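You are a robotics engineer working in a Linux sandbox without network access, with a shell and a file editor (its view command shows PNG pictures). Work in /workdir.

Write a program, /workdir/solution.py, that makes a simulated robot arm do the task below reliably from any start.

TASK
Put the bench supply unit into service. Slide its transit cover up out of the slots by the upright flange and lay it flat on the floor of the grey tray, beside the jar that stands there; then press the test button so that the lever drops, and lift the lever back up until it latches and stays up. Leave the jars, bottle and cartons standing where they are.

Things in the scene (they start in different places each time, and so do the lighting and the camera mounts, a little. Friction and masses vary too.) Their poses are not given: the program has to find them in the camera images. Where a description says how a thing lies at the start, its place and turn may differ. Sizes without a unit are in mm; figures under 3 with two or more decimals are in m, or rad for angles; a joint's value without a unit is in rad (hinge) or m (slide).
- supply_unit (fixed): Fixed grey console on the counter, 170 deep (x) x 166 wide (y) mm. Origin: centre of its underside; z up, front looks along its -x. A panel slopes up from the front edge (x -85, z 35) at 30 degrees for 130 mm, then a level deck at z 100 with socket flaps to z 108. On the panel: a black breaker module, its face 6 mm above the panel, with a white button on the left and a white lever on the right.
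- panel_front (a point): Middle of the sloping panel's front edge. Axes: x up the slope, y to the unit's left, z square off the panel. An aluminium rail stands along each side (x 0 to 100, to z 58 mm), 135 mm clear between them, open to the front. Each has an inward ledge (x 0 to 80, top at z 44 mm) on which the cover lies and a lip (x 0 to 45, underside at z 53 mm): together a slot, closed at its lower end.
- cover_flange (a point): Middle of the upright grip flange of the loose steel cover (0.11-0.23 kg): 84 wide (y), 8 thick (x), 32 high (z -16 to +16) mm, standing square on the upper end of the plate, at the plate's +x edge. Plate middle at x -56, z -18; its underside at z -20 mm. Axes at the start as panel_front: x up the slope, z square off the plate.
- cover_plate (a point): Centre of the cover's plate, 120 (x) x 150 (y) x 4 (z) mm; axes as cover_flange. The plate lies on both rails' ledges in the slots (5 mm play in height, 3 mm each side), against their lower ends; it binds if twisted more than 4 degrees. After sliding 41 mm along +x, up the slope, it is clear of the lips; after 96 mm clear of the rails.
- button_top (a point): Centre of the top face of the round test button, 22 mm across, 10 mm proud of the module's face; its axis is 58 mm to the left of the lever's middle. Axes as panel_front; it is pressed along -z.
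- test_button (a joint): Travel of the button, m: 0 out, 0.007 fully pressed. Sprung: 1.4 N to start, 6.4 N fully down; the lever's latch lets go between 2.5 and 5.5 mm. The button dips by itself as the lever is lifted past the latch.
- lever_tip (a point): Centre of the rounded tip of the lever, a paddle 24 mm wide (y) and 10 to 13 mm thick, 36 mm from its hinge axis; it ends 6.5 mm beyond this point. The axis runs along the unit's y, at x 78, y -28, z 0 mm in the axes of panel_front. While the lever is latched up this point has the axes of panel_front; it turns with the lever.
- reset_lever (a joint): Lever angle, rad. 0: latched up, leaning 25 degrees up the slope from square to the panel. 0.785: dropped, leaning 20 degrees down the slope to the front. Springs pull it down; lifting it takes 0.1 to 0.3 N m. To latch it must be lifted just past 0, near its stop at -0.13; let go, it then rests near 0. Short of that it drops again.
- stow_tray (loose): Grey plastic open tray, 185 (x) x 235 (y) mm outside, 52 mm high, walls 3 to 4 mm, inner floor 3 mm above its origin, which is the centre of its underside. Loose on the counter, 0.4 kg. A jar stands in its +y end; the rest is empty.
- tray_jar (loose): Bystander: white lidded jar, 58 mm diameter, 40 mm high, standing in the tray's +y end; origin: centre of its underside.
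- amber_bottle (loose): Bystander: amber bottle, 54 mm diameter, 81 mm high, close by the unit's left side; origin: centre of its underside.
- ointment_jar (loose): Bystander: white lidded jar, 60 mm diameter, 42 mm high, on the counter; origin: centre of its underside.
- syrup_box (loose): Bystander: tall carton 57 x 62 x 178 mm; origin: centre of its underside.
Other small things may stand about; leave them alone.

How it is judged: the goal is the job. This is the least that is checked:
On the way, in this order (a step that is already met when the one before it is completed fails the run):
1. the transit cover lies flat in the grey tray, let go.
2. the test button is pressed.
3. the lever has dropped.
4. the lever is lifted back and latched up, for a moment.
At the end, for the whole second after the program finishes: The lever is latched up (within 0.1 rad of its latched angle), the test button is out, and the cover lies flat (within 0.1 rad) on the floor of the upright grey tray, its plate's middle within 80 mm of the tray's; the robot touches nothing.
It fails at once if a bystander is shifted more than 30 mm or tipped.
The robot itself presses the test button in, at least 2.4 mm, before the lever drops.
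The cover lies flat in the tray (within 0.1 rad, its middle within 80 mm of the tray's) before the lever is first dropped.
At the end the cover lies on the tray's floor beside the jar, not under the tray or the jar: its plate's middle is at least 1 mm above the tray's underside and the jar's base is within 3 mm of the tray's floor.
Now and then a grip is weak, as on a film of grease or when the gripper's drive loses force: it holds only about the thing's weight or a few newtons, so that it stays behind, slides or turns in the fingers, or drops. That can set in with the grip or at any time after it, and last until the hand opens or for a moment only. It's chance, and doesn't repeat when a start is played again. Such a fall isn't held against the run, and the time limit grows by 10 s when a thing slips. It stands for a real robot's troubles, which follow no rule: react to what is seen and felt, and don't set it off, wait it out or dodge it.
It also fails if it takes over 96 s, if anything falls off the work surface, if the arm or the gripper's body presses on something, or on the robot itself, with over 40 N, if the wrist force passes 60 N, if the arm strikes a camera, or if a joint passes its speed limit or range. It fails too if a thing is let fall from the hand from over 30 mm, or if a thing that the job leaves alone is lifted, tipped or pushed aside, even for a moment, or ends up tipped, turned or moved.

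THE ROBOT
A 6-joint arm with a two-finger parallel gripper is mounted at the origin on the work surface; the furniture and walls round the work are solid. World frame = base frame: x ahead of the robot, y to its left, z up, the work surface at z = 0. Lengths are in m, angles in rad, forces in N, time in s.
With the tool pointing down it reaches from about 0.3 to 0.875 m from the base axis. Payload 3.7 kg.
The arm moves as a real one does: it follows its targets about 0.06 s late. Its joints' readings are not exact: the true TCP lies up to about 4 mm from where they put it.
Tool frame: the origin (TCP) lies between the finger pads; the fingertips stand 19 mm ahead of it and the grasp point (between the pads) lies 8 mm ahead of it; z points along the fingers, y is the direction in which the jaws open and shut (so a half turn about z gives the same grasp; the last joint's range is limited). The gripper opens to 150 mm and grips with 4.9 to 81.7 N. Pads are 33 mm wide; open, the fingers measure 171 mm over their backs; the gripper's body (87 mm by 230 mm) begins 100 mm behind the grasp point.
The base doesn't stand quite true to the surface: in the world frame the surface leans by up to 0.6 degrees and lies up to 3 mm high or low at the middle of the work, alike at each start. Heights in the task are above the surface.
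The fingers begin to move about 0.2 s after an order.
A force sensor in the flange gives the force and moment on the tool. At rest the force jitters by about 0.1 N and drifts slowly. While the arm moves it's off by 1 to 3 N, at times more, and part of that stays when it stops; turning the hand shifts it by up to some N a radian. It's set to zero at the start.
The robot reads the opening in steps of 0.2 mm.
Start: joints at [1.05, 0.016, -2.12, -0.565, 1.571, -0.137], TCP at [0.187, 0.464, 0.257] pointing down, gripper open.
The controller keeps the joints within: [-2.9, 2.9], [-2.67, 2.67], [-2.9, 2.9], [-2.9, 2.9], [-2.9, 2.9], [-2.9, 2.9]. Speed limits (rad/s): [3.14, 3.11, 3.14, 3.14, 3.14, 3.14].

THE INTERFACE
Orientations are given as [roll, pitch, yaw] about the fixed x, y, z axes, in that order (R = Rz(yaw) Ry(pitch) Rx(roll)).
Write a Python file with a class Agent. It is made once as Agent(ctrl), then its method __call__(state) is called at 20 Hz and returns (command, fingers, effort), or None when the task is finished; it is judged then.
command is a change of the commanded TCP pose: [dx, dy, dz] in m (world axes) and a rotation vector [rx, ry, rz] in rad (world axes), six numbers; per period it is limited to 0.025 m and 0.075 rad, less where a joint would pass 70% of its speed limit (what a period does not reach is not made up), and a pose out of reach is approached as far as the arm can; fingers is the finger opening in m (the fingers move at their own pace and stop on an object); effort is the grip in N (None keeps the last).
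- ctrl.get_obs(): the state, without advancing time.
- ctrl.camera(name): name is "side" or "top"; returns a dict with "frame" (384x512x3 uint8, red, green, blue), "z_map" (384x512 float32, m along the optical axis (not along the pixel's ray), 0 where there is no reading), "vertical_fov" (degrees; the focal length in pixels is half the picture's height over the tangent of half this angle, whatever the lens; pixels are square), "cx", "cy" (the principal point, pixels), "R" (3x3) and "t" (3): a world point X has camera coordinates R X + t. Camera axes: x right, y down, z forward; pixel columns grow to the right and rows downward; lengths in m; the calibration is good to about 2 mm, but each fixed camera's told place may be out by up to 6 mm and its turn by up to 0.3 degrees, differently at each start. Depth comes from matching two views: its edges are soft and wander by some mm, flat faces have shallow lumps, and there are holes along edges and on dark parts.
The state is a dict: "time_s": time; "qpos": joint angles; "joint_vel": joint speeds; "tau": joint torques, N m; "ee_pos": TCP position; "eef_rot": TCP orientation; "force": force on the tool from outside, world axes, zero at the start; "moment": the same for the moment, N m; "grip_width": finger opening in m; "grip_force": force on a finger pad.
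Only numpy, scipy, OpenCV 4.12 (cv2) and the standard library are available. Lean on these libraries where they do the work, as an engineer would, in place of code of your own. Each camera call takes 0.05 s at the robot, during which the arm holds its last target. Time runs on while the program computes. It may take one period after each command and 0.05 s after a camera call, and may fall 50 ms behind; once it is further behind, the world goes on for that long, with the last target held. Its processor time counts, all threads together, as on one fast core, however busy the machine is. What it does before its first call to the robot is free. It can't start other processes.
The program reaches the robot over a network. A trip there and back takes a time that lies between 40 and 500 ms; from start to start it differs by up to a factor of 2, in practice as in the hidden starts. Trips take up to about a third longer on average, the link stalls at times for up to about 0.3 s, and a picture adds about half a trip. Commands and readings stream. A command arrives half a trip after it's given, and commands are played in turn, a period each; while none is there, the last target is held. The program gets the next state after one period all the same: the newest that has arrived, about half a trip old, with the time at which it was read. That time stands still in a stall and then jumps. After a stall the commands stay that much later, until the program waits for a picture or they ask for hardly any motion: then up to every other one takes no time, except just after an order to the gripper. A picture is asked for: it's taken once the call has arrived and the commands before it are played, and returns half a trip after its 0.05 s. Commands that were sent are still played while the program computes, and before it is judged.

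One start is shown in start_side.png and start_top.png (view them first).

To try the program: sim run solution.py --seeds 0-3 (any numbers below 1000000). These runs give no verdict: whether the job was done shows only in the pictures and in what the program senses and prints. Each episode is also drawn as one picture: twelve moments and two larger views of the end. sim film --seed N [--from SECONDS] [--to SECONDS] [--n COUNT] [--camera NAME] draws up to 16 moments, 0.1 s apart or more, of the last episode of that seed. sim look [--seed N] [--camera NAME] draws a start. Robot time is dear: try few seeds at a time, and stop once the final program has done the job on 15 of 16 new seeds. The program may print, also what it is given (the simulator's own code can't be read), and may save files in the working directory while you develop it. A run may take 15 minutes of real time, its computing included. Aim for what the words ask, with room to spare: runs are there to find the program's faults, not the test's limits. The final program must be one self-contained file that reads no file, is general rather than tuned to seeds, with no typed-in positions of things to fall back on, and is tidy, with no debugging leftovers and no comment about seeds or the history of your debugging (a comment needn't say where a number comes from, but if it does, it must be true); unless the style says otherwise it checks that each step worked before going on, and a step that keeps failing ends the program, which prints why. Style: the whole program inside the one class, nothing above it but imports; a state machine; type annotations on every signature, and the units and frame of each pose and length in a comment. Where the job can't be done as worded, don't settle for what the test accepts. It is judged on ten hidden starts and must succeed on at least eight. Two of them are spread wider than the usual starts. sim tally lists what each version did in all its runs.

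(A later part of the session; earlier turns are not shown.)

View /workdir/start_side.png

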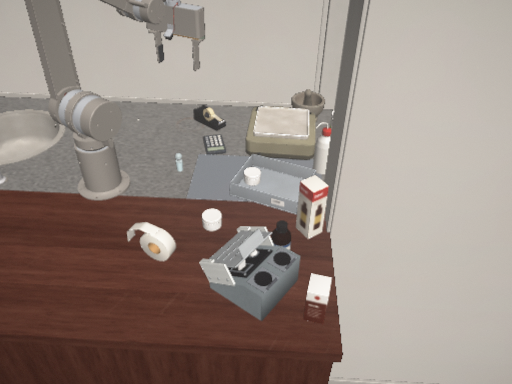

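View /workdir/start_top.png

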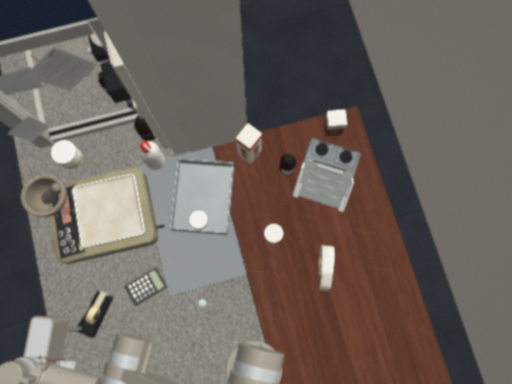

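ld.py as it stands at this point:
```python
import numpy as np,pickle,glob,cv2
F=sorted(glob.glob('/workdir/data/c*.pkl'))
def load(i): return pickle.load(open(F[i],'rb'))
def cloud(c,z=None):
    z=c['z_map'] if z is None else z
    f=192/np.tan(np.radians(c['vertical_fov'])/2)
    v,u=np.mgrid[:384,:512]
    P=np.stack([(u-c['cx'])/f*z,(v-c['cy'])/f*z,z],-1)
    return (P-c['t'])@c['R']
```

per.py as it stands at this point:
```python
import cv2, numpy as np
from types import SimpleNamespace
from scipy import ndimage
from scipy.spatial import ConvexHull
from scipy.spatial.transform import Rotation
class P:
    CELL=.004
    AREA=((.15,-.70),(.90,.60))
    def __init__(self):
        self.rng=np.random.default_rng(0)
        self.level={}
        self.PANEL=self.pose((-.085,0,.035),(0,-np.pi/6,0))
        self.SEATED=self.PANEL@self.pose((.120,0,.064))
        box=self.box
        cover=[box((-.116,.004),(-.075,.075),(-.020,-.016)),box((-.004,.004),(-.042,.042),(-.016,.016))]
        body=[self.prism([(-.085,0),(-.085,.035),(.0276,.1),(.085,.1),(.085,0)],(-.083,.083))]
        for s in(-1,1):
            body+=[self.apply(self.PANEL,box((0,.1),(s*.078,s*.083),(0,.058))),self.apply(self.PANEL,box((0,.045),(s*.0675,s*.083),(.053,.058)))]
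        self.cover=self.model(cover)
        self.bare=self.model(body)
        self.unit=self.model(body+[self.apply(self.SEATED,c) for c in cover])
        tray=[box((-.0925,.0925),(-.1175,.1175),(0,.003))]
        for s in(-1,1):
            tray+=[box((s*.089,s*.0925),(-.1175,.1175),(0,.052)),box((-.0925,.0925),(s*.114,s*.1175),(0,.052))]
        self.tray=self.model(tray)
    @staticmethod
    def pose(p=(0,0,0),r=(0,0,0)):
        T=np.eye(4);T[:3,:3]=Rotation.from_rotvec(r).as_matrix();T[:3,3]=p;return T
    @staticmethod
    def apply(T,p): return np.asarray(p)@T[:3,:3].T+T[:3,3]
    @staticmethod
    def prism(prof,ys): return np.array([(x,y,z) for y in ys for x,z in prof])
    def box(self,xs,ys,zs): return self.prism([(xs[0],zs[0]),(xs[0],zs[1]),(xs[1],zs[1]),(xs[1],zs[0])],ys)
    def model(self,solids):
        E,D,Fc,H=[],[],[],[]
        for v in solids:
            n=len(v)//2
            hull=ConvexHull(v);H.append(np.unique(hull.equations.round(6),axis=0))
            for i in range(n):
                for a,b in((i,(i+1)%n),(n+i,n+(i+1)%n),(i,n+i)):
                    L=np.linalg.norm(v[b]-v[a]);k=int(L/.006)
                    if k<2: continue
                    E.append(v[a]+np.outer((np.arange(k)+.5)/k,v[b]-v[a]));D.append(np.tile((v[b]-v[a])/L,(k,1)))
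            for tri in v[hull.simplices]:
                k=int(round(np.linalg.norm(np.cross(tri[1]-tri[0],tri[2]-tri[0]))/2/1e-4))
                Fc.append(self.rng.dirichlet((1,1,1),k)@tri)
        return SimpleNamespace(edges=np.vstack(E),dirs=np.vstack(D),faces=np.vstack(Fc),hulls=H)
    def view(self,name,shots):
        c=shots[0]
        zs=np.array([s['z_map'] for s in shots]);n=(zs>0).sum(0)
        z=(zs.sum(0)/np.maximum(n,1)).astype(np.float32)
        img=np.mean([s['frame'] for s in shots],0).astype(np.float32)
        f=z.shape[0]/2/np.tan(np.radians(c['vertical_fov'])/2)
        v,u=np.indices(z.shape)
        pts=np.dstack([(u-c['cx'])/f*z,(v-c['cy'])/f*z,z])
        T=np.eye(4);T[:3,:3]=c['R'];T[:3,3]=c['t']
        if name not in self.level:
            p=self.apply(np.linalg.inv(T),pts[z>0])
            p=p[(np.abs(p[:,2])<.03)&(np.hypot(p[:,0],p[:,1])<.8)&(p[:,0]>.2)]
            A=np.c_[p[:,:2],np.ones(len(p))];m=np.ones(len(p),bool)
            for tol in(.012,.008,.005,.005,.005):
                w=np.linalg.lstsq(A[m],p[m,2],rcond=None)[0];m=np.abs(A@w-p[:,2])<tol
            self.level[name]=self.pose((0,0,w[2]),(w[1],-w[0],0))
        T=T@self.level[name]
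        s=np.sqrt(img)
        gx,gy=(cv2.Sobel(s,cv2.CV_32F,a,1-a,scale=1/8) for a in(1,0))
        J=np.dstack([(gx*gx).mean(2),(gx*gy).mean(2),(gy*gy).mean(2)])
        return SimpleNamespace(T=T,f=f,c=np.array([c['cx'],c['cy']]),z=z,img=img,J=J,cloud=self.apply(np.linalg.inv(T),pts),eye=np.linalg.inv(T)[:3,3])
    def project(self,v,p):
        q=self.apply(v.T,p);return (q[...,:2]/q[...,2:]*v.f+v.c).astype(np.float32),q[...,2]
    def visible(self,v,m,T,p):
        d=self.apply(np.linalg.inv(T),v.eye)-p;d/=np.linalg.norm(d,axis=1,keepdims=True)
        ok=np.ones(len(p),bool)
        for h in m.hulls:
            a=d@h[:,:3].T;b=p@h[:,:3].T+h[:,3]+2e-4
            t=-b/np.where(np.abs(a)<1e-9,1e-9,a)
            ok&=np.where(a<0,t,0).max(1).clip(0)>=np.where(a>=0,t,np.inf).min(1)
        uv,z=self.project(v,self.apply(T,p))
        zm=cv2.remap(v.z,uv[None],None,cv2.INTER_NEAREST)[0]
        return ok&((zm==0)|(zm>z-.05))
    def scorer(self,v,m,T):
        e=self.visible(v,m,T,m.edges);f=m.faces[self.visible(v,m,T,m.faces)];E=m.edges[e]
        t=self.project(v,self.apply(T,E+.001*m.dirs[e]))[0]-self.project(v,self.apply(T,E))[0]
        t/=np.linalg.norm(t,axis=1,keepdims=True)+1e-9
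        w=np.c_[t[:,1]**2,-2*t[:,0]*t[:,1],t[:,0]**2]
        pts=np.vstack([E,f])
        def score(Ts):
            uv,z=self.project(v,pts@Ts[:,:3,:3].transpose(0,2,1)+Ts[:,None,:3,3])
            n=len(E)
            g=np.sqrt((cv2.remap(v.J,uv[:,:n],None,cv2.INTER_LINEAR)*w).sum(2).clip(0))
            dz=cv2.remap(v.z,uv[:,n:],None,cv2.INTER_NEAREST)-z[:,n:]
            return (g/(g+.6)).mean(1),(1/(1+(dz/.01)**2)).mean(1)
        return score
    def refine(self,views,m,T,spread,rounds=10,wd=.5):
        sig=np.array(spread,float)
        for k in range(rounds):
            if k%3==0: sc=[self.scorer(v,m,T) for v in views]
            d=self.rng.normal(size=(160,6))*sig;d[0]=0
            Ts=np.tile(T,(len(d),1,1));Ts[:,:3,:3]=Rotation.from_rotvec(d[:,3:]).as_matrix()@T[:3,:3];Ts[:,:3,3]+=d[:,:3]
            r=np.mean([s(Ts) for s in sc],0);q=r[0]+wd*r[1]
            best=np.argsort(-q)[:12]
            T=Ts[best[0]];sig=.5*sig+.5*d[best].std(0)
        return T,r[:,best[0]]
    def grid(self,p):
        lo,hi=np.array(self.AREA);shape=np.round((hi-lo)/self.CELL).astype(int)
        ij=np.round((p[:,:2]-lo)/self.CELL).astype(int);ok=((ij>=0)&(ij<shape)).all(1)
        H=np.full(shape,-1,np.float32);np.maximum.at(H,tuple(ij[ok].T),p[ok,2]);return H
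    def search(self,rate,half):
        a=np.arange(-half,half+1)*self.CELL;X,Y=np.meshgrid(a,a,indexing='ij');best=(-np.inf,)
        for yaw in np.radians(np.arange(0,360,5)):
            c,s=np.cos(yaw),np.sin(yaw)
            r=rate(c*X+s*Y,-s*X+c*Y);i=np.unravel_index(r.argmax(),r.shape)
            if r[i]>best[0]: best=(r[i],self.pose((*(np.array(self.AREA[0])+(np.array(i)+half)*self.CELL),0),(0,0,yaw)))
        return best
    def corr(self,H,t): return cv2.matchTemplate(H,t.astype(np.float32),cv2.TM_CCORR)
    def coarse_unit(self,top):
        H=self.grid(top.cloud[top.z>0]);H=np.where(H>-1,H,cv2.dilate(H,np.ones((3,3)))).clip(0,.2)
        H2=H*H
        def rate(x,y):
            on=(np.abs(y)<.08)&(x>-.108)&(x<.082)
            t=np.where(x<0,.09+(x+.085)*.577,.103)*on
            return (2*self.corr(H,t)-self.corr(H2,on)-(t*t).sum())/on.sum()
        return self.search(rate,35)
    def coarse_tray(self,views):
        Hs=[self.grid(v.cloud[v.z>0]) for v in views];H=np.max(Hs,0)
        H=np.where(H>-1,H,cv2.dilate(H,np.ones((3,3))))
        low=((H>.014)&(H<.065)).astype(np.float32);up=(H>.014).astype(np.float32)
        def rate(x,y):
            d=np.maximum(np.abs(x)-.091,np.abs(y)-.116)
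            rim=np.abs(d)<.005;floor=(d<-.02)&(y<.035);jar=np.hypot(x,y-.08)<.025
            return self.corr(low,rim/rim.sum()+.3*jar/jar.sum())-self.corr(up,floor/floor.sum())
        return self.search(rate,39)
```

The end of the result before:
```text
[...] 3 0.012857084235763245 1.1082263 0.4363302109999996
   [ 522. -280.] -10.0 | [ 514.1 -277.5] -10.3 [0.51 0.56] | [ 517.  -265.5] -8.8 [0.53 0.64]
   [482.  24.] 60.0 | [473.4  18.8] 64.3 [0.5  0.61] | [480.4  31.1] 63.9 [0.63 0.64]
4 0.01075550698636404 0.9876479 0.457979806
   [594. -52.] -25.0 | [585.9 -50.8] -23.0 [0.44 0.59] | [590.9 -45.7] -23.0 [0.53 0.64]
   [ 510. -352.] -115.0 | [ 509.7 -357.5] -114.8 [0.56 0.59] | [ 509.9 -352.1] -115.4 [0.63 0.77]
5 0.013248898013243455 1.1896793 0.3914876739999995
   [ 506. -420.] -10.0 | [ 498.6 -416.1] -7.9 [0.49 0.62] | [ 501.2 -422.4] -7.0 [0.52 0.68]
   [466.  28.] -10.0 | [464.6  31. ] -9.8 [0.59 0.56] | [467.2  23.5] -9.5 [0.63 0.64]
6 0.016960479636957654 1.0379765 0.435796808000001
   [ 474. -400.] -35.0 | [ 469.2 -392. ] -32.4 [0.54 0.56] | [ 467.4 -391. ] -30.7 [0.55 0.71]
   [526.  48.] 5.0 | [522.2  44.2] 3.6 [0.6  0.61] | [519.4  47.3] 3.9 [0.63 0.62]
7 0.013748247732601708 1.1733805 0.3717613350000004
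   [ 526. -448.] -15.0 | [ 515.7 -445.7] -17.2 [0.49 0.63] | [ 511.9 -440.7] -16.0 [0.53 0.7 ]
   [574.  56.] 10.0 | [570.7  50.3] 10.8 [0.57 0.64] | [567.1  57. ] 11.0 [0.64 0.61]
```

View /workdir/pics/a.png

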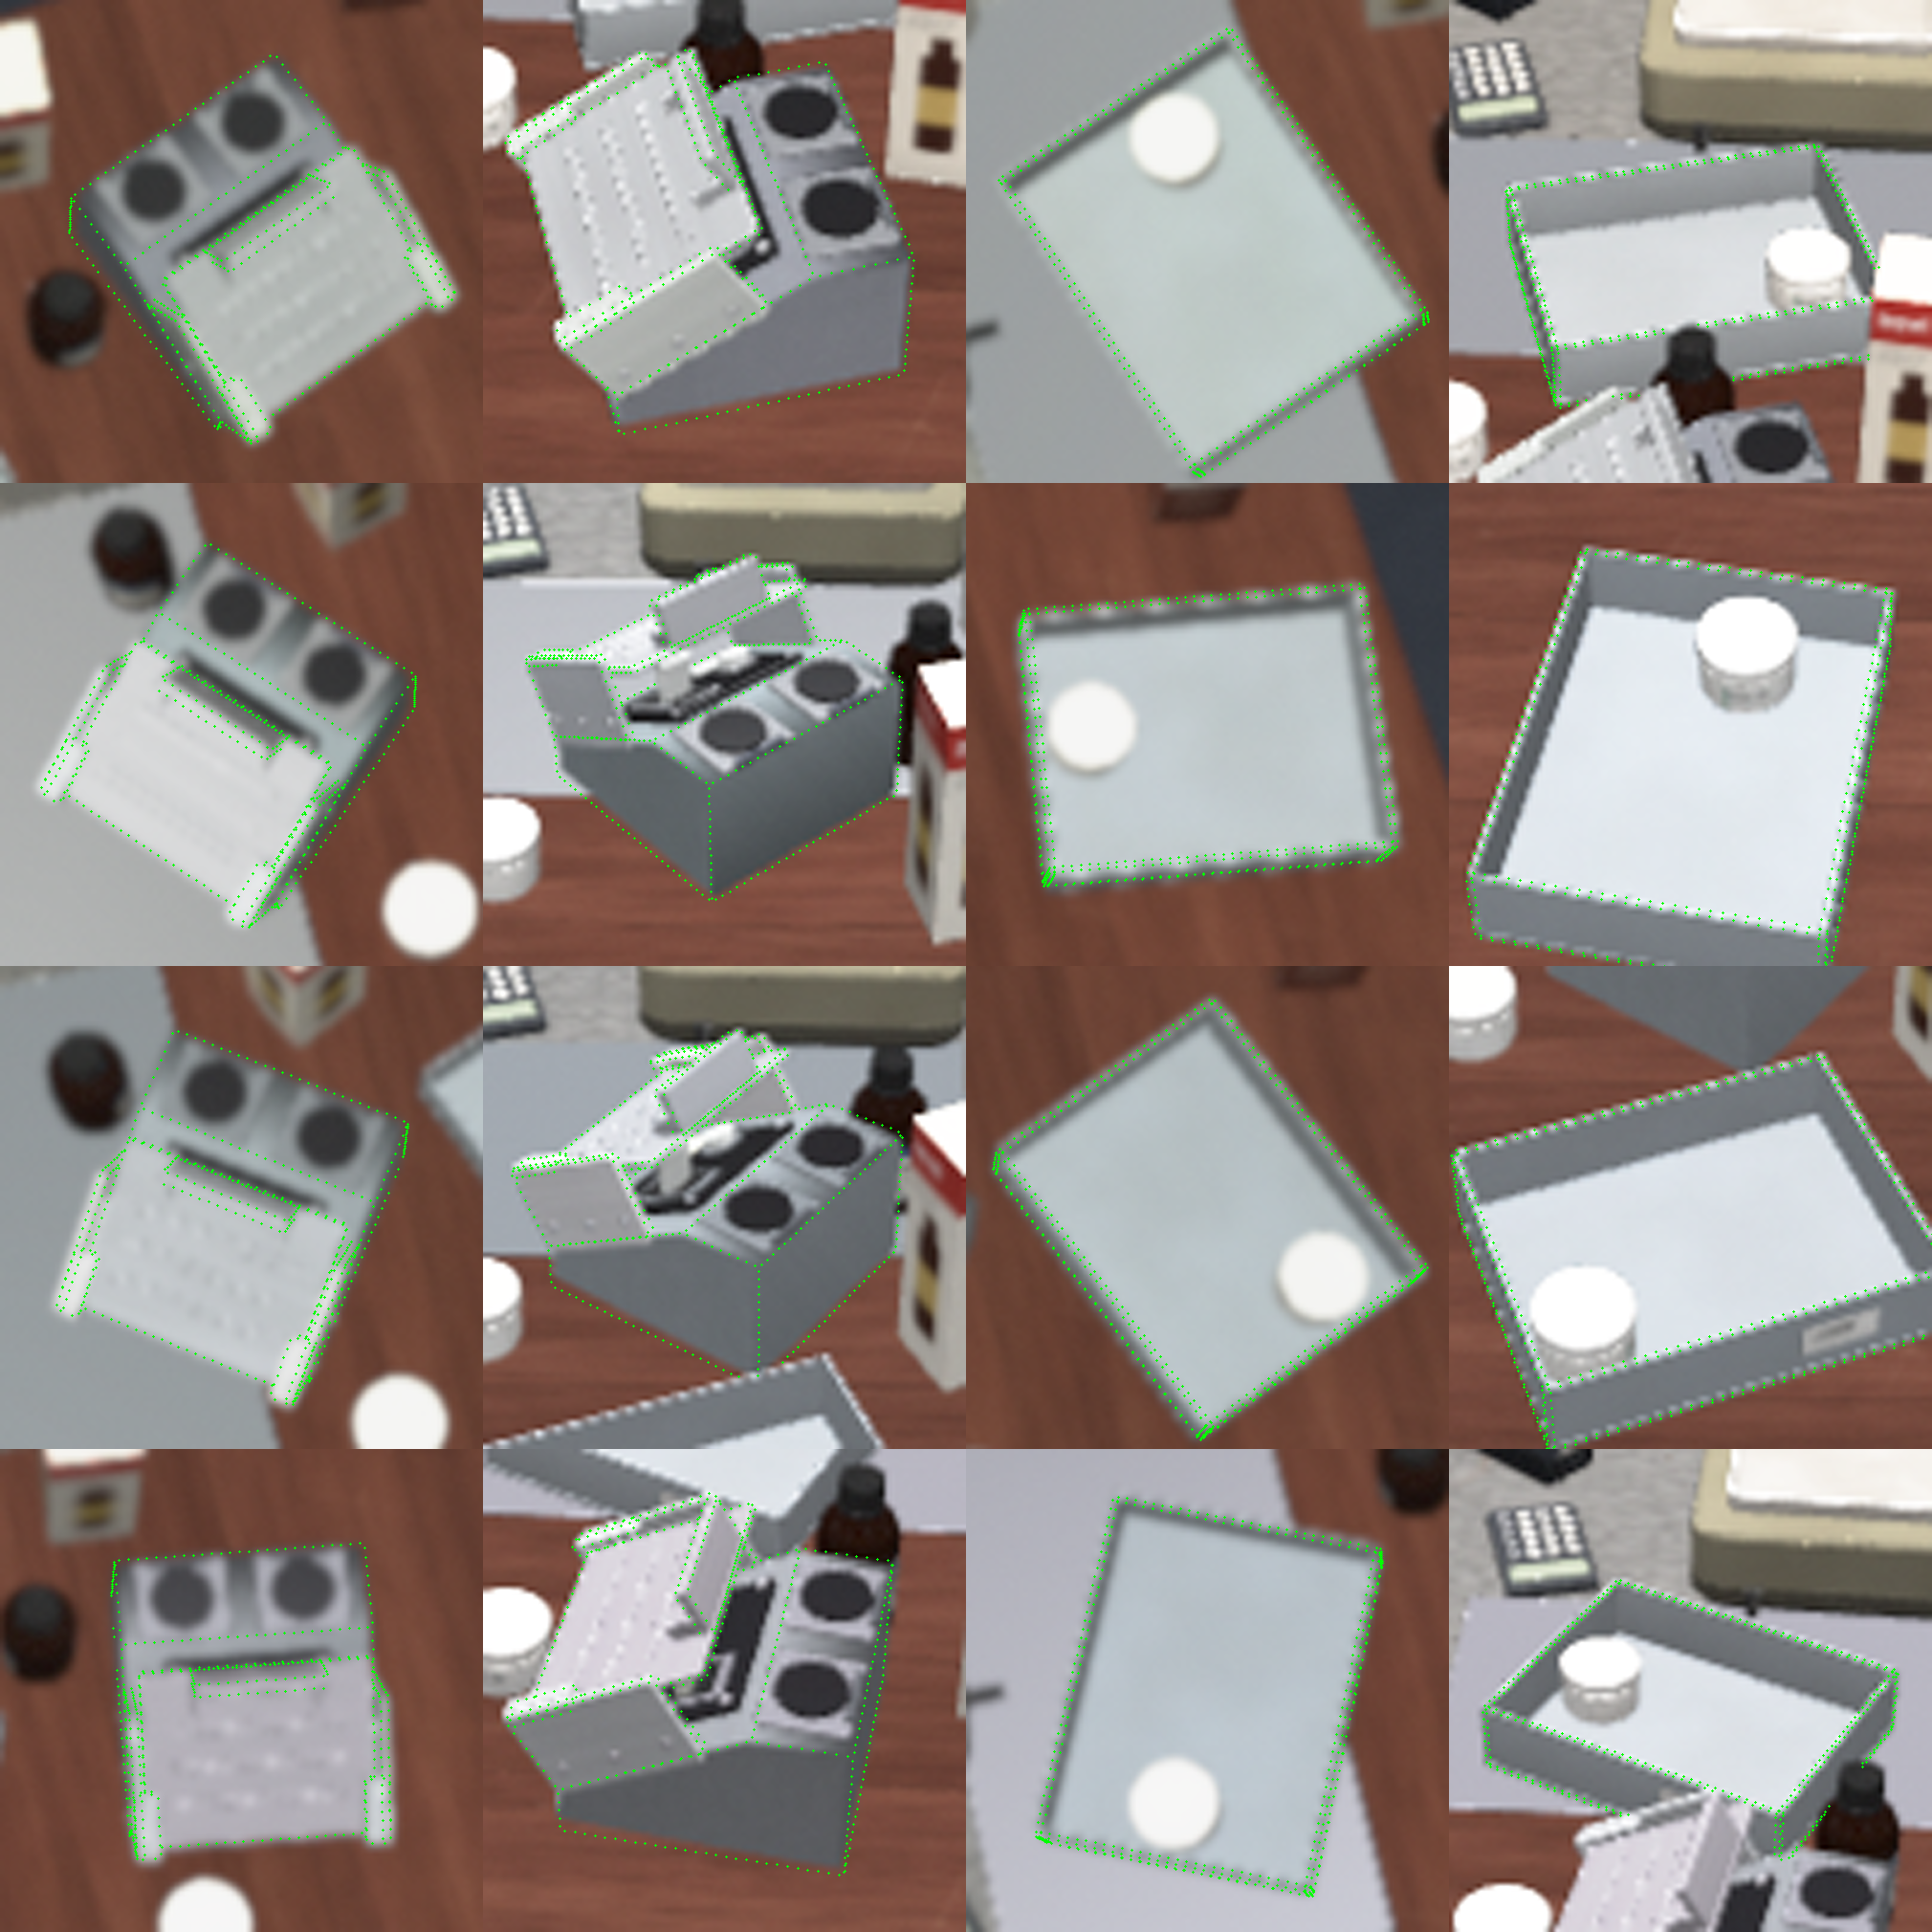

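```bash
cd /workdir; sed -i 's/tray=\[box((-.0925,.0925),(-.1175,.1175),(0,.003))\]/tray=[box((-.089,.089),(-.114,.114),(0,.003))]/' per.py
sed -i 's/def __init__(self):/def __init__(self,ro=.083,ri=.078):/; s/(s\*.078,s\*.083)/(s*ri,s*ro)/; s/(s\*.0675,s\*.083)/(s*.0675,s*ro)/' per.py
cat > t2.py <<'E'
from ld import *
from per import *
D=[]
for i in range(8):
    d=load(i);p=P();V=[p.view(n,[d[n+k] for k in '01']) for n in('top','side')];D.append((V,p.coarse_unit(V[0])[1],p.coarse_tray(V)[1]))
for ro in(.081,.083,.085,.087,.089):
    p=P(ro);R=[]
    for V,U,T in D:
        r=[p.refine([v],p.unit,U,(.005,.005,0,0,0,.04),14,.2) for v in V]
        R.append([r[0][1][0],r[1][1][0],np.degrees(np.arctan2(r[0][0][1,0],r[0][0][0,0])-np.arctan2(r[1][0][1,0],r[1][0][0,0]))])
    print(ro,np.mean(R,0).round(3),np.std(R,0)[2])
p=P(.085)
for V,U,T in D:
    o=[]
    for m,T0 in((p.unit,U),(p.tray,T)):
        r=[p.refine([v],m,T0,(.005,.005,0,0,0,.04),14,.2)[0] for v in V]
        o+=[*((r[0]-r[1])[:2,3]*1e3),np.degrees(np.arctan2(r[0][1,0],r[0][0,0])-np.arctan2(r[1][1,0],r[1][0,0]))]
    print(np.round(o,1))
E
OMP_NUM_THREADS=1 python3 t2.py
cat per.py > e1.py; cat >> e1.py <<'E'
import pickle,time
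class Agent(P):
    def __init__(s,ctrl):
        P.__init__(s,.085);s.c=ctrl;s.g=s.run();s.fing=.15;s.eff=20;s.log=[];s.tag='';s.cmd=None;s.pics=[]
    def __call__(s,st):
        s.st=st;s.tcp=np.eye(4);s.tcp[:3,:3]=Rotation.from_euler('xyz',st['eef_rot']).as_matrix();s.tcp[:3,3]=st['ee_pos']
        if s.cmd is None: s.cmd=s.tcp.copy()
        T=next(s.g,None)
        if T is None:
            pickle.dump((s.log,s.Pn,s.pics,s.level),open('/workdir/data/e1.pkl','wb'));return None
        d=np.r_[T[:3,3]-s.cmd[:3,3],Rotation.from_matrix(T[:3,:3]@s.cmd[:3,:3].T).as_rotvec()];s.cmd=T
        s.log.append((s.tag,st,T));return d,s.fing,s.eff
    def move(s,T,v=.3,w=1.,stop=None,lin=False):
        A=s.cmd;r=Rotation.from_matrix(T[:3,:3]@A[:3,:3].T).as_rotvec();d=T[:3,3]-A[:3,3]
        n=max(1,int(np.ceil(max(np.linalg.norm(d)/v,np.linalg.norm(r)/w)*20*(1 if lin else 1.5))))
        for k in range(1,n+1):
            u=k/n
            if not lin:u=u*u*(3-2*u)
            X=s.pose(A[:3,3]+u*d,u*r);X[:3,:3]=X[:3,:3]@A[:3,:3];yield X
            if stop and stop():return
    def wait(s,n):
        for _ in range(n):yield s.cmd
    def snap(s):s.pics.append({n:[s.c.camera(n) for k in range(2)] for n in('top','side')})
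    def run(s):
        s.snap();V=[s.view(n,s.pics[0][n]) for n in('top','side')]
        U=s.coarse_unit(V[0])[1];r=[s.refine([v],s.unit,U,(.005,.005,0,0,0,.04))[0] for v in V]
        U=r[1];U[:3,3]=(r[0][:3,3]+r[1][:3,3])/2
        U=s.pose((0,0,0),(0,0,0))@U;U[2,3]+=.003
        s.Pn=Pn=U@s.PANEL
        R=np.array([[0,1,0],[1,0,0],[0,0,-1.]])
        def at(x,y,z):
            X=np.eye(4);X[:3,:3]=R;X[:3,3]=x,y,z+.019;return Pn@X
        s.tag='go';s.fing=.064
        X=s.cmd.copy();X[:3,3]=.42,.15,.3
        yield from s.move(X)
        yield from s.move(at(.11,0,.15));yield from s.move(at(.11,0,.062),.1);yield from s.wait(20)
        f0=s.st['force'];s.tag='probe';n=Pn[:3,2]
        yield from s.move(at(.11,0,.03),.004,lin=True,stop=lambda:(s.st['force']-f0)@n>3)
        yield from s.wait(20)
        z=s.apply(np.linalg.inv(Pn),s.cmd[:3,3])[2]-.019+.006
        s.tag='back';yield from s.move(at(.11,0,z),.03);yield from s.wait(10)
        s.tag='close';s.fing=0;s.eff=5;yield from s.wait(40)
        x=.11+(s.st['grip_width']-.008)/2
        s.tag='centre';yield from s.move(at(x,0,z),.02);yield from s.wait(15)
        s.tag='grip';s.eff=50;yield from s.wait(20)
        s.tag='slide';yield from s.move(at(x+.002,0,z+.002),.02);yield from s.move(at(x+.055,0,z+.002),.03);yield from s.wait(10)
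        s.tag='lift';yield from s.move(at(x+.055,0,z+.06),.06);yield from s.wait(20)
        s.tag='level';X=s.cmd.copy();X[:3,:3]=U[:3,:3]@R;X[2,3]+=.02
        yield from s.move(X);yield from s.wait(20);s.snap()
E
sim run e1.py --seeds 1
```

```text
0.081 [ 0.478  0.523 -1.198] 0.831609946206319
0.083 [ 0.489  0.53  -1.09 ] 0.5801019167464662
0.085 [ 0.486  0.539 -0.403] 0.5550823463599747
0.087 [0.478 0.539 0.259] 0.5634390585352961
0.089 [0.467 0.532 0.596] 0.6030051287454602
[-6.4  5.5  0.3 -7.5  4.9 -0.4]
[ 4.7 -7.9 -0.1  2.3 -2.5 -1. ]
[ 7.1 -7.2 -1.1  7.  -5.   0.6]
[ -3.2 -13.1  -1.   -5.3 -12.5   0.1]
[-4.9 -4.6 -0.2 -1.3 -5.   0.3]
[-3.7  5.3 -0.6 -2.7  7.1 -0.5]
[ 1.1 -1.7 -1.   2.2 -4.7 -0.1]
[ 3.9 -5.3  0.1  4.5 -9.9  0.8]
seed 1: ran (26.92 s, 0.52 s of it while the program computed)
  peaks (forces smoothed over 0.04 s; joint_speed as a share of its limit): {'wrist_N': 27.96, 'joint_speed': 0.38}
seed 1 drawn, picture: /workdir/pics/film_9_1.png
1 run
```

```bash
cd /workdir; cat > pl.py <<'E'
import pickle,numpy as np
log,Pn,pics,lev=pickle.load(open('data/e1.pkl','rb'));I=np.linalg.inv(Pn)
np.set_printoptions(suppress=True,linewidth=200,precision=2)
for k,(tag,st,T) in enumerate(log):
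    if k%(8 if tag=='go' else 3)==0: print(k,tag,'%.2f'%st['time_s'],(I@T)[:3,3]*1e3,(I@np.r_[st['ee_pos'],1])[:3]*1e3,I[:3,:3]@st['force'],I[:3,:3]@st['moment'],'%.1f %.1f'%(st['grip_width']*1e3,st['grip_force']))
print(st['qpos'])
E
python3 pl.py
```

View /workdir/pics/film_9_1.png

```text
0 go 0.00 [ 91.6  829.37 200.28] [ 91.35 830.04 200.33] [0. 0. 0.] [ 0.01  0.   -0.  ] 149.9 0.0
8 go 2.15 [109.07 782.68 196.49] [ 93.87 825.77 200.15] [-0.31  2.19 -0.39] [ 0.08  0.03 -0.04] 148.6 0.0
16 go 2.54 [144.66 687.56 188.76] [115.83 765.65 195.46] [-0.12  1.63  0.14] [ 0.04  0.01 -0.01] 84.0 0.0
24 go 2.94 [185.19 579.23 179.96] [153.6  664.73 187.58] [-0.6   0.52  1.12] [0.   0.02 0.02] 64.0 0.0
32 go 3.35 [217.48 492.92 172.95] [191.63 559.89 178.78] [-1.47 -0.35 -0.15] [-0.01 -0.02  0.01] 64.0 0.0
40 go 3.74 [228.47 462.55 170.53] [221.08 482.26 173.34] [ 0.89  0.22 -0.61] [-0.02 -0.02  0.02] 64.0 0.0
48 go 4.13 [217.67 420.4  170.39] [228.18 460.97 170.57] [ 0.45  1.15 -0.4 ] [ 0.06 -0.02 -0.03] 64.0 0.0
56 go 4.54 [194.52 330.01 170.09] [214.52 408.7  170.29] [1.87 0.91 0.31] [ 0.03  0.05 -0.02] 64.0 0.0
64 go 4.94 [165.61 217.11 169.72] [190.2  312.96 170.67] [1.37 1.17 0.73] [ 0.07  0.17 -0.03] 64.0 0.0
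72 go 5.34 [137.51 107.42 169.36] [160.94 198.68 170.6 ] [0.14 1.21 1.14] [ 0.08  0.33 -0.03] 64.0 0.0
80 go 5.75 [116.83  26.68 169.09] [132.04  90.34 169.42] [1.67 4.18 0.07] [ 0.02  0.47 -0.02] 64.0 0.0
88 go 6.15 [110.    -0.   168.65] [114.   17.1 169.6] [1.44 2.94 1.25] [ 0.    0.55 -0.01] 64.0 0.0
96 go 6.53 [110.    -0.   146.19] [110.31  -0.23 168.47] [1.33 3.16 1.87] [ 0.04  0.56 -0.01] 64.0 0.0
104 go 6.94 [110.     0.   108.27] [110.25   0.25 140.24] [1.52 3.34 2.35] [ 0.03  0.57 -0.01] 64.0 0.0
112 go 7.35 [110.     0.    82.38] [109.94   0.52 101.16] [0.45 2.29 2.61] [ 0.04  0.55 -0.01] 64.0 0.0
120 go 7.73 [110.   0.  81.] [109.66   0.78  80.77] [1.65 2.67 2.03] [ 0.03  0.56 -0.03] 64.0 0.0
128 go 8.10 [110.   0.  81.] [110.1    0.27  80.9 ] [1.56 2.61 2.22] [0.04 0.55 0.  ] 64.0 0.0
135 probe 8.49 [110.   -0.   80.8] [110.33   0.15  81.2 ] [1.69 2.75 1.79] [ 0.03  0.55 -0.01] 64.0 0.0
138 probe 8.63 [110.    0.   80.2] [110.33   0.15  81.21] [1.44 2.78 2.22] [0.04 0.56 0.  ] 64.0 0.0
141 probe 8.78 [110.    -0.    79.61] [110.33   0.16  81.2 ] [1.24 2.72 1.84] [ 0.03  0.55 -0.02] 64.0 0.0
144 probe 8.91 [110.    -0.    79.01] [110.65  -0.19  81.52] [0.98 2.71 2.06] [0.05 0.56 0.  ] 64.0 0.0
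147 probe 9.10 [110.     0.    78.42] [110.38  -0.22  80.51] [1.13 2.58 1.91] [ 0.05  0.56 -0.01] 64.0 0.0
150 probe 9.24 [110.    -0.    77.82] [110.26  -0.03  79.56] [1.45 2.82 2.03] [ 0.03  0.55 -0.01] 64.0 0.0
153 probe 9.38 [110.    -0.    77.22] [110.26   0.06  78.85] [0.94 2.81 2.22] [ 0.04  0.56 -0.01] 64.0 0.0
156 probe 9.53 [110.     0.    76.63] [110.27   0.09  78.2 ] [1.1  2.76 2.05] [0.04 0.57 0.01] 64.0 0.0
159 probe 9.68 [110.    -0.    76.03] [110.26   0.11  77.58] [1.45 2.76 2.01] [ 0.04  0.57 -0.  ] 64.0 0.0
162 probe 9.82 [110.    -0.    75.43] [110.25   0.11  77.01] [1.31 2.85 2.34] [ 0.04  0.55 -0.01] 64.0 0.0
165 probe 10.00 [110.     0.    74.84] [110.26   0.12  76.31] [1.07 2.81 1.92] [ 0.05  0.57 -0.01] 64.0 0.0
168 probe 10.15 [110.    -0.    74.24] [110.26   0.11  75.71] [1.43 2.66 2.22] [ 0.03  0.55 -0.01] 64.0 0.0
171 probe 10.29 [110.    -0.    73.65] [110.25   0.12  75.14] [1.61 2.33 1.82] [ 0.04  0.56 -0.03] 64.0 0.0
174 probe 10.44 [110.    -0.    73.65] [110.32  -0.    74.89] [-0.58 10.19 14.29] [ 1.83  1.6  -0.32] 64.0 6.0
177 probe 10.54 [110.    -0.    73.65] [110.36  -0.06  74.79] [-2.83 16.03 22.2 ] [ 3.21  2.37 -0.56] 64.0 10.1
180 probe 10.69 [110.    -0.    73.65] [110.36  -0.07  74.76] [-3.08 17.48 25.14] [ 3.54  2.62 -0.61] 64.0 11.6
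183 probe 10.89 [110.    -0.    73.65] [110.37  -0.08  74.78] [-3.13 17.69 25.16] [ 3.53  2.59 -0.6 ] 64.0 11.6
186 probe 11.05 [110.    -0.    73.65] [110.35  -0.08  74.76] [-3.07 17.67 25.12] [ 3.56  2.59 -0.6 ] 64.0 11.6
189 probe 11.19 [110.    -0.    73.65] [110.36  -0.07  74.77] [-3.05 17.63 25.17] [ 3.54  2.61 -0.61] 64.0 11.6
192 back 11.32 [110.     0.    74.09] [110.36  -0.08  74.77] [-2.89 17.46 25.31] [ 3.55  2.61 -0.59] 64.0 11.6
195 back 11.47 [110.     0.    78.09] [110.36  -0.08  74.77] [-2.88 17.44 24.98] [ 3.55  2.6  -0.59] 64.0 11.6
198 back 11.64 [110.    -0.    79.65] [110.35  -0.03  74.84] [-1.94 11.11 15.7 ] [ 2.05  1.95 -0.38] 64.0 7.0
201 back 11.78 [110.    -0.    79.65] [110.33   0.44  76.82] [1.08 2.83 1.23] [ 0.03  0.58 -0.01] 64.0 0.0
204 back 11.94 [110.    -0.    79.65] [110.79  -0.04  79.75] [1.33 2.25 1.58] [ 0.02  0.55 -0.  ] 64.0 0.0
207 back 12.09 [110.    -0.    79.65] [110.66  -0.16  79.94] [1.49 2.28 1.24] [ 0.02  0.57 -0.  ] 64.0 0.0
210 close 12.23 [110.    -0.    79.65] [110.5   -0.12  79.92] [1.23 2.66 1.47] [ 0.03  0.56 -0.01] 64.0 0.0
213 close 12.38 [110.    -0.    79.65] [110.3    0.03  79.83] [1.3  2.29 1.39] [ 0.03  0.55 -0.02] 64.0 0.0
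216 close 12.55 [110.    -0.    79.65] [110.24   0.07  79.82] [1.48 2.5  1.68] [ 0.02  0.55 -0.01] 63.8 0.0
219 close 12.70 [110.    -0.    79.65] [110.21   0.1   79.79] [1.54 2.59 1.9 ] [ 0.02  0.56 -0.01] 43.4 0.0
222 close 12.84 [110.    -0.    79.65] [112.43   0.18  80.45] [13.03  0.42  2.05] [-0.53 -2.08 -0.18] 23.7 5.2
225 close 12.98 [110.    -0.    79.65] [112.82   0.05  80.8 ] [11.36  2.18  1.15] [-0.09 -1.89 -0.13] 22.8 5.0
228 close 13.14 [110.    -0.    79.65] [112.82   0.06  80.8 ] [11.39  2.17  1.56] [-0.09 -1.87 -0.14] 22.8 5.0
231 close 13.27 [110.    -0.    79.65] [112.83   0.04  80.81] [11.32  2.42  1.21] [-0.09 -1.87 -0.13] 22.8 5.0
234 close 13.45 [110.    -0.    79.65] [112.83   0.04  80.81] [11.27  1.92  1.29] [-0.08 -1.88 -0.15] 22.8 5.0
237 close 13.60 [110.    -0.    79.65] [112.82   0.05  80.8 ] [11.41  2.26  1.45] [-0.1  -1.88 -0.14] 22.8 5.0
240 close 13.69 [110.    -0.    79.65] [112.85   0.05  80.81] [11.37  2.27  1.37] [-0.07 -1.87 -0.13] 22.8 5.0
243 close 13.90 [110.    -0.    79.65] [112.83   0.06  80.79] [11.33  2.38  1.35] [-0.08 -1.87 -0.14] 22.8 5.0
246 close 14.04 [110.    -0.    79.65] [112.82   0.06  80.79] [11.43  2.17  1.46] [-0.08 -1.88 -0.13] 22.8 5.0
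249 centre 14.19 [110.55  -0.    79.65] [112.83   0.05  80.8 ] [11.28  2.26  1.58] [-0.09 -1.87 -0.14] 22.8 5.0
252 centre 14.32 [112.78   0.    79.65] [112.83   0.08  80.78] [11.    2.1   1.38] [-0.09 -1.87 -0.13] 22.8 5.0
255 centre 14.49 [115.48   0.    79.65] [112.93   0.07  80.8 ] [11.18  1.92  1.48] [-0.2  -1.84 -0.14] 22.6 5.0
258 centre 14.63 [117.25  -0.    79.65] [114.96   0.06  80.97] [11.12  2.24  1.26] [-0.08 -1.87 -0.14] 18.4 5.0
261 centre 14.80 [117.39  -0.    79.65] [118.13   0.08  81.01] [10.96  2.46  1.46] [-0.02 -1.88 -0.13] 12.2 5.0
264 centre 14.91 [117.39  -0.    79.65] [119.8    0.07  81.05] [10.89  2.78  1.9 ] [-0.03 -1.89 -0.13] 8.7 5.0
267 centre 15.09 [117.39  -0.    79.65] [120.09   0.11  80.92] [9.72 2.19 1.72] [-0.09 -1.63 -0.13] 8.2 5.0
270 centre 15.23 [117.39  -0.    79.65] [120.09   0.1   80.92] [9.7  2.42 1.91] [-0.1  -1.62 -0.13] 8.2 5.0
273 centre 15.38 [117.39  -0.    79.65] [120.09   0.1   80.92] [9.79 2.18 1.6 ] [-0.08 -1.62 -0.12] 8.2 5.0
276 grip 15.53 [117.39  -0.    79.65] [120.09   0.1   80.92] [9.59 2.35 1.49] [-0.09 -1.6  -0.12] 8.2 5.0
279 grip 15.69 [117.39  -0.    79.65] [120.07   0.1   80.91] [9.83 2.17 1.36] [-0.1  -1.63 -0.13] 8.2 5.0
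282 grip 15.85 [117.39  -0.    79.65] [120.16   0.22  80.85] [10.92  2.19 -0.41] [-0.21 -2.1  -0.58] 7.8 49.9
285 grip 15.97 [117.39  -0.    79.65] [120.15   0.23  80.85] [10.71  2.14 -0.6 ] [-0.21 -2.11 -0.6 ] 7.8 49.9
288 grip 16.14 [117.39  -0.    79.65] [120.16   0.22  80.85] [10.53  2.18 -0.67] [-0.2  -2.11 -0.6 ] 7.8 49.9
291 grip 16.28 [117.39  -0.    79.65] [120.15   0.23  80.84] [10.49  1.89 -0.69] [-0.22 -2.11 -0.59] 7.8 49.9
294 grip 16.45 [117.39  -0.    79.65] [120.15   0.22  80.84] [10.7   2.03 -0.6 ] [-0.2  -2.1  -0.59] 7.8 49.9
297 slide 16.60 [118.69   0.    80.94] [120.15   0.23  80.84] [10.55  2.11 -0.62] [-0.2  -2.09 -0.59] 7.8 49.9
300 slide 16.73 [119.45   0.    81.65] [120.15   0.23  80.84] [10.7   1.94 -0.42] [-0.2  -2.12 -0.58] 7.8 49.9
303 slide 16.90 [120.25  -0.    81.65] [120.24   0.39  81.31] [ 7.69  1.34 -3.37] [-0.51 -1.55 -0.36] 7.8 50.0
306 slide 17.02 [121.92   0.    81.65] [120.4    0.6   82.02] [ 5.16  1.95 -3.41] [-0.4  -1.06 -0.29] 7.8 50.0
309 slide 17.18 [124.34   0.    81.65] [120.49   0.64  81.88] [ 4.25  2.23 -3.11] [-0.34 -0.78 -0.22] 7.8 50.0
312 slide 17.34 [127.39   0.    81.65] [120.79   0.59  81.44] [ 0.43  2.93 -1.45] [ 0.09  0.4  -0.13] 7.8 49.9
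315 slide 17.50 [130.97  -0.    81.65] [123.28   0.21  81.64] [-0.13  2.69 -0.76] [0.01 0.76 0.02] 7.8 50.0
318 slide 17.64 [134.94  -0.    81.65] [126.7    0.12  81.8 ] [-0.59  2.94 -0.5 ] [0.04 0.75 0.  ] 7.8 50.0
321 slide 17.78 [139.21  -0.    81.65] [130.05   0.13  81.83] [ 0.08  3.28 -0.47] [0.06 0.76 0.01] 7.8 50.0
324 slide 17.95 [143.64   0.    81.65] [134.5    0.15  81.84] [-0.45  2.95 -0.46] [ 0.04  0.75 -0.  ] 7.8 50.0
327 slide 18.06 [148.14  -0.    81.65] [137.57   0.13  81.85] [ 0.17  2.93 -0.6 ] [0.04 0.76 0.  ] 7.8 50.0
330 slide 18.20 [152.58  -0.    81.65] [141.72   0.13  81.85] [ 0.3   2.34 -0.11] [ 0.04  0.74 -0.  ] 7.8 50.0
333 slide 18.39 [156.84  -0.    81.65] [147.47   0.13  81.86] [ 0.14  2.46 -0.64] [ 0.05  0.75 -0.  ] 7.8 50.0
336 slide 18.54 [160.82  -0.    81.65] [151.94   0.13  81.87] [-0.32  2.79  0.2 ] [0.05 0.76 0.  ] 7.8 50.0
339 slide 18.68 [164.39  -0.    81.65] [156.01   0.12  81.87] [ 0.12  2.28 -0.25] [ 0.03  0.76 -0.01] 7.8 50.0
342 slide 18.82 [167.44  -0.    81.65] [159.85   0.09  81.88] [ 0.11  2.47 -0.29] [ 0.05  0.74 -0.  ] 7.8 50.0
345 slide 19.00 [169.86  -0.    81.65] [164.14   0.11  81.87] [-0.31  2.56 -0.47] [ 0.03  0.75 -0.02] 7.8 50.0
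348 slide 19.14 [171.53  -0.    81.65] [167.11   0.13  81.85] [-0.31  2.1  -0.27] [0.04 0.74 0.  ] 7.8 50.0
351 slide 19.29 [172.34  -0.    81.65] [169.67   0.11  81.87] [ 0.01  2.53 -1.02] [ 0.03  0.75 -0.02] 7.8 50.0
354 slide 19.41 [172.39  -0.    81.65] [171.18   0.1   81.87] [ 0.07  2.36 -0.67] [ 0.04  0.74 -0.  ] 7.8 50.0
357 slide 19.57 [172.39  -0.    81.65] [172.41   0.11  81.87] [-0.17  2.34 -0.4 ] [ 0.05  0.73 -0.  ] 7.8 50.0
360 slide 19.74 [172.39  -0.    81.65] [172.67   0.11  81.87] [-0.43  2.37 -0.12] [0.04 0.75 0.  ] 7.8 50.0
363 lift 19.88 [172.39  -0.    81.85] [172.66   0.1   81.87] [-0.2   2.53 -0.41] [ 0.03  0.76 -0.  ] 7.8 50.0
366 lift 20.03 [172.39  -0.    84.65] [172.65   0.1   81.87] [-0.34  2.47 -0.22] [ 0.05  0.76 -0.  ] 7.8 50.0
369 lift 20.20 [172.39  -0.    90.15] [172.68   0.16  81.95] [-0.14  2.64 -0.09] [0.04 0.76 0.01] 7.8 50.0
372 lift 20.34 [172.39  -0.    97.58] [172.95   0.53  83.69] [-0.03  2.84 -1.1 ] [0.04 0.73 0.01] 7.8 50.0
375 lift 20.48 [172.39  -0.   106.16] [173.26   0.15  88.57] [ 0.22  2.28 -1.32] [ 0.02  0.75 -0.01] 7.8 50.0
378 lift 20.65 [172.39  -0.   115.13] [172.99   0.01  97.17] [ 0.03  2.42 -0.85] [ 0.02  0.76 -0.01] 7.8 50.0
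381 lift 20.80 [172.39   0.   123.71] [172.8    0.04 105.71] [ 0.05  2.04 -0.82] [ 0.03  0.76 -0.02] 7.8 50.0
384 lift 20.95 [172.39  -0.   131.14] [172.43   0.37 114.45] [-0.09  2.29 -0.94] [ 0.03  0.75 -0.03] 7.8 50.0
387 lift 21.09 [172.39  -0.   136.64] [172.3    0.51 122.53] [ 0.11  2.23 -0.8 ] [ 0.04  0.75 -0.03] 7.8 50.0
390 lift 21.24 [172.39  -0.   139.44] [172.58   0.2  130.41] [ 0.09  2.59 -0.75] [0.03 0.76 0.  ] 7.8 50.0
393 lift 21.37 [172.39  -0.   139.65] [172.67   0.13 135.49] [ 0.29  2.44 -0.57] [ 0.03  0.75 -0.02] 7.8 50.0
396 lift 21.50 [172.39  -0.   139.65] [172.7    0.08 138.99] [-0.14  2.97 -0.2 ] [0.04 0.75 0.  ] 7.8 50.0
399 lift 21.68 [172.39  -0.   139.65] [172.68   0.09 140.01] [ 0.73  2.77 -0.52] [ 0.04  0.74 -0.02] 7.8 50.0
402 lift 21.84 [172.39  -0.   139.65] [172.69   0.09 140.02] [ 0.28  2.91 -0.58] [ 0.02  0.75 -0.01] 7.8 50.0
405 lift 21.99 [172.39  -0.   139.65] [172.7    0.1  140.01] [ 0.58  2.66 -0.57] [ 0.02  0.75 -0.01] 7.8 50.0
408 lift 22.15 [172.39  -0.   139.65] [172.69   0.09 140.02] [ 0.48  2.76 -0.42] [ 0.03  0.74 -0.02] 7.8 50.0
411 lift 22.26 [172.39  -0.   139.65] [172.7    0.09 140.02] [ 0.61  2.95 -0.87] [ 0.05  0.75 -0.01] 7.8 50.0
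414 level 22.42 [173.32  -0.   141.24] [172.68   0.08 140.02] [ 0.43  2.9  -0.58] [ 0.06  0.75 -0.02] 7.8 50.0
417 level 22.60 [175.56  -0.   145.13] [172.68   0.09 140.  ] [ 0.69  3.12 -0.28] [ 0.04  0.73 -0.02] 7.8 50.0
420 level 22.73 [178.33  -0.   149.92] [169.79   0.19 138.74] [-0.63  1.77 -1.23] [ 0.02  0.81 -0.03] 7.8 49.9
423 level 22.88 [180.83  -0.   154.26] [172.14  -0.14 142.57] [ 0.82  2.96 -1.07] [ 0.02  0.57 -0.02] 7.8 49.9
426 level 23.04 [182.28  -0.   156.77] [177.33  -0.37 149.33] [ 0.91  2.76 -2.59] [ 0.02  0.3  -0.02] 7.8 49.9
429 level 23.19 [182.39  -0.   156.97] [181.92  -0.42 155.11] [ 2.62  2.5  -3.55] [ 0.01  0.07 -0.05] 7.8 49.9
432 level 23.32 [182.39  -0.   156.97] [184.38  -0.5  157.62] [ 1.96  2.71 -3.25] [ 0.   -0.09 -0.03] 7.8 49.9
435 level 23.49 [182.39  -0.   156.97] [184.03  -0.13 157.53] [ 1.81  2.01 -3.7 ] [-0.01 -0.1  -0.03] 7.8 49.9
438 level 23.65 [182.39  -0.   156.97] [182.49   0.41 156.92] [ 1.68  2.83 -3.55] [-0.01 -0.1  -0.05] 7.8 49.9
441 level 23.79 [182.39  -0.   156.97] [182.4    0.31 156.99] [ 2.14  2.8  -3.62] [-0.01 -0.12 -0.04] 7.8 49.9
444 level 23.94 [182.39  -0.   156.97] [182.36   0.25 157.01] [ 2.43  2.66 -4.13] [ 0.01 -0.11 -0.04] 7.8 49.9
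447 level 24.08 [182.39  -0.   156.97] [182.29   0.32 156.97] [ 2.09  2.7  -3.96] [ 0.   -0.11 -0.06] 7.8 49.9
[-0.64  0.24 -1.83 -0.49  1.57 -2.5 ]
```

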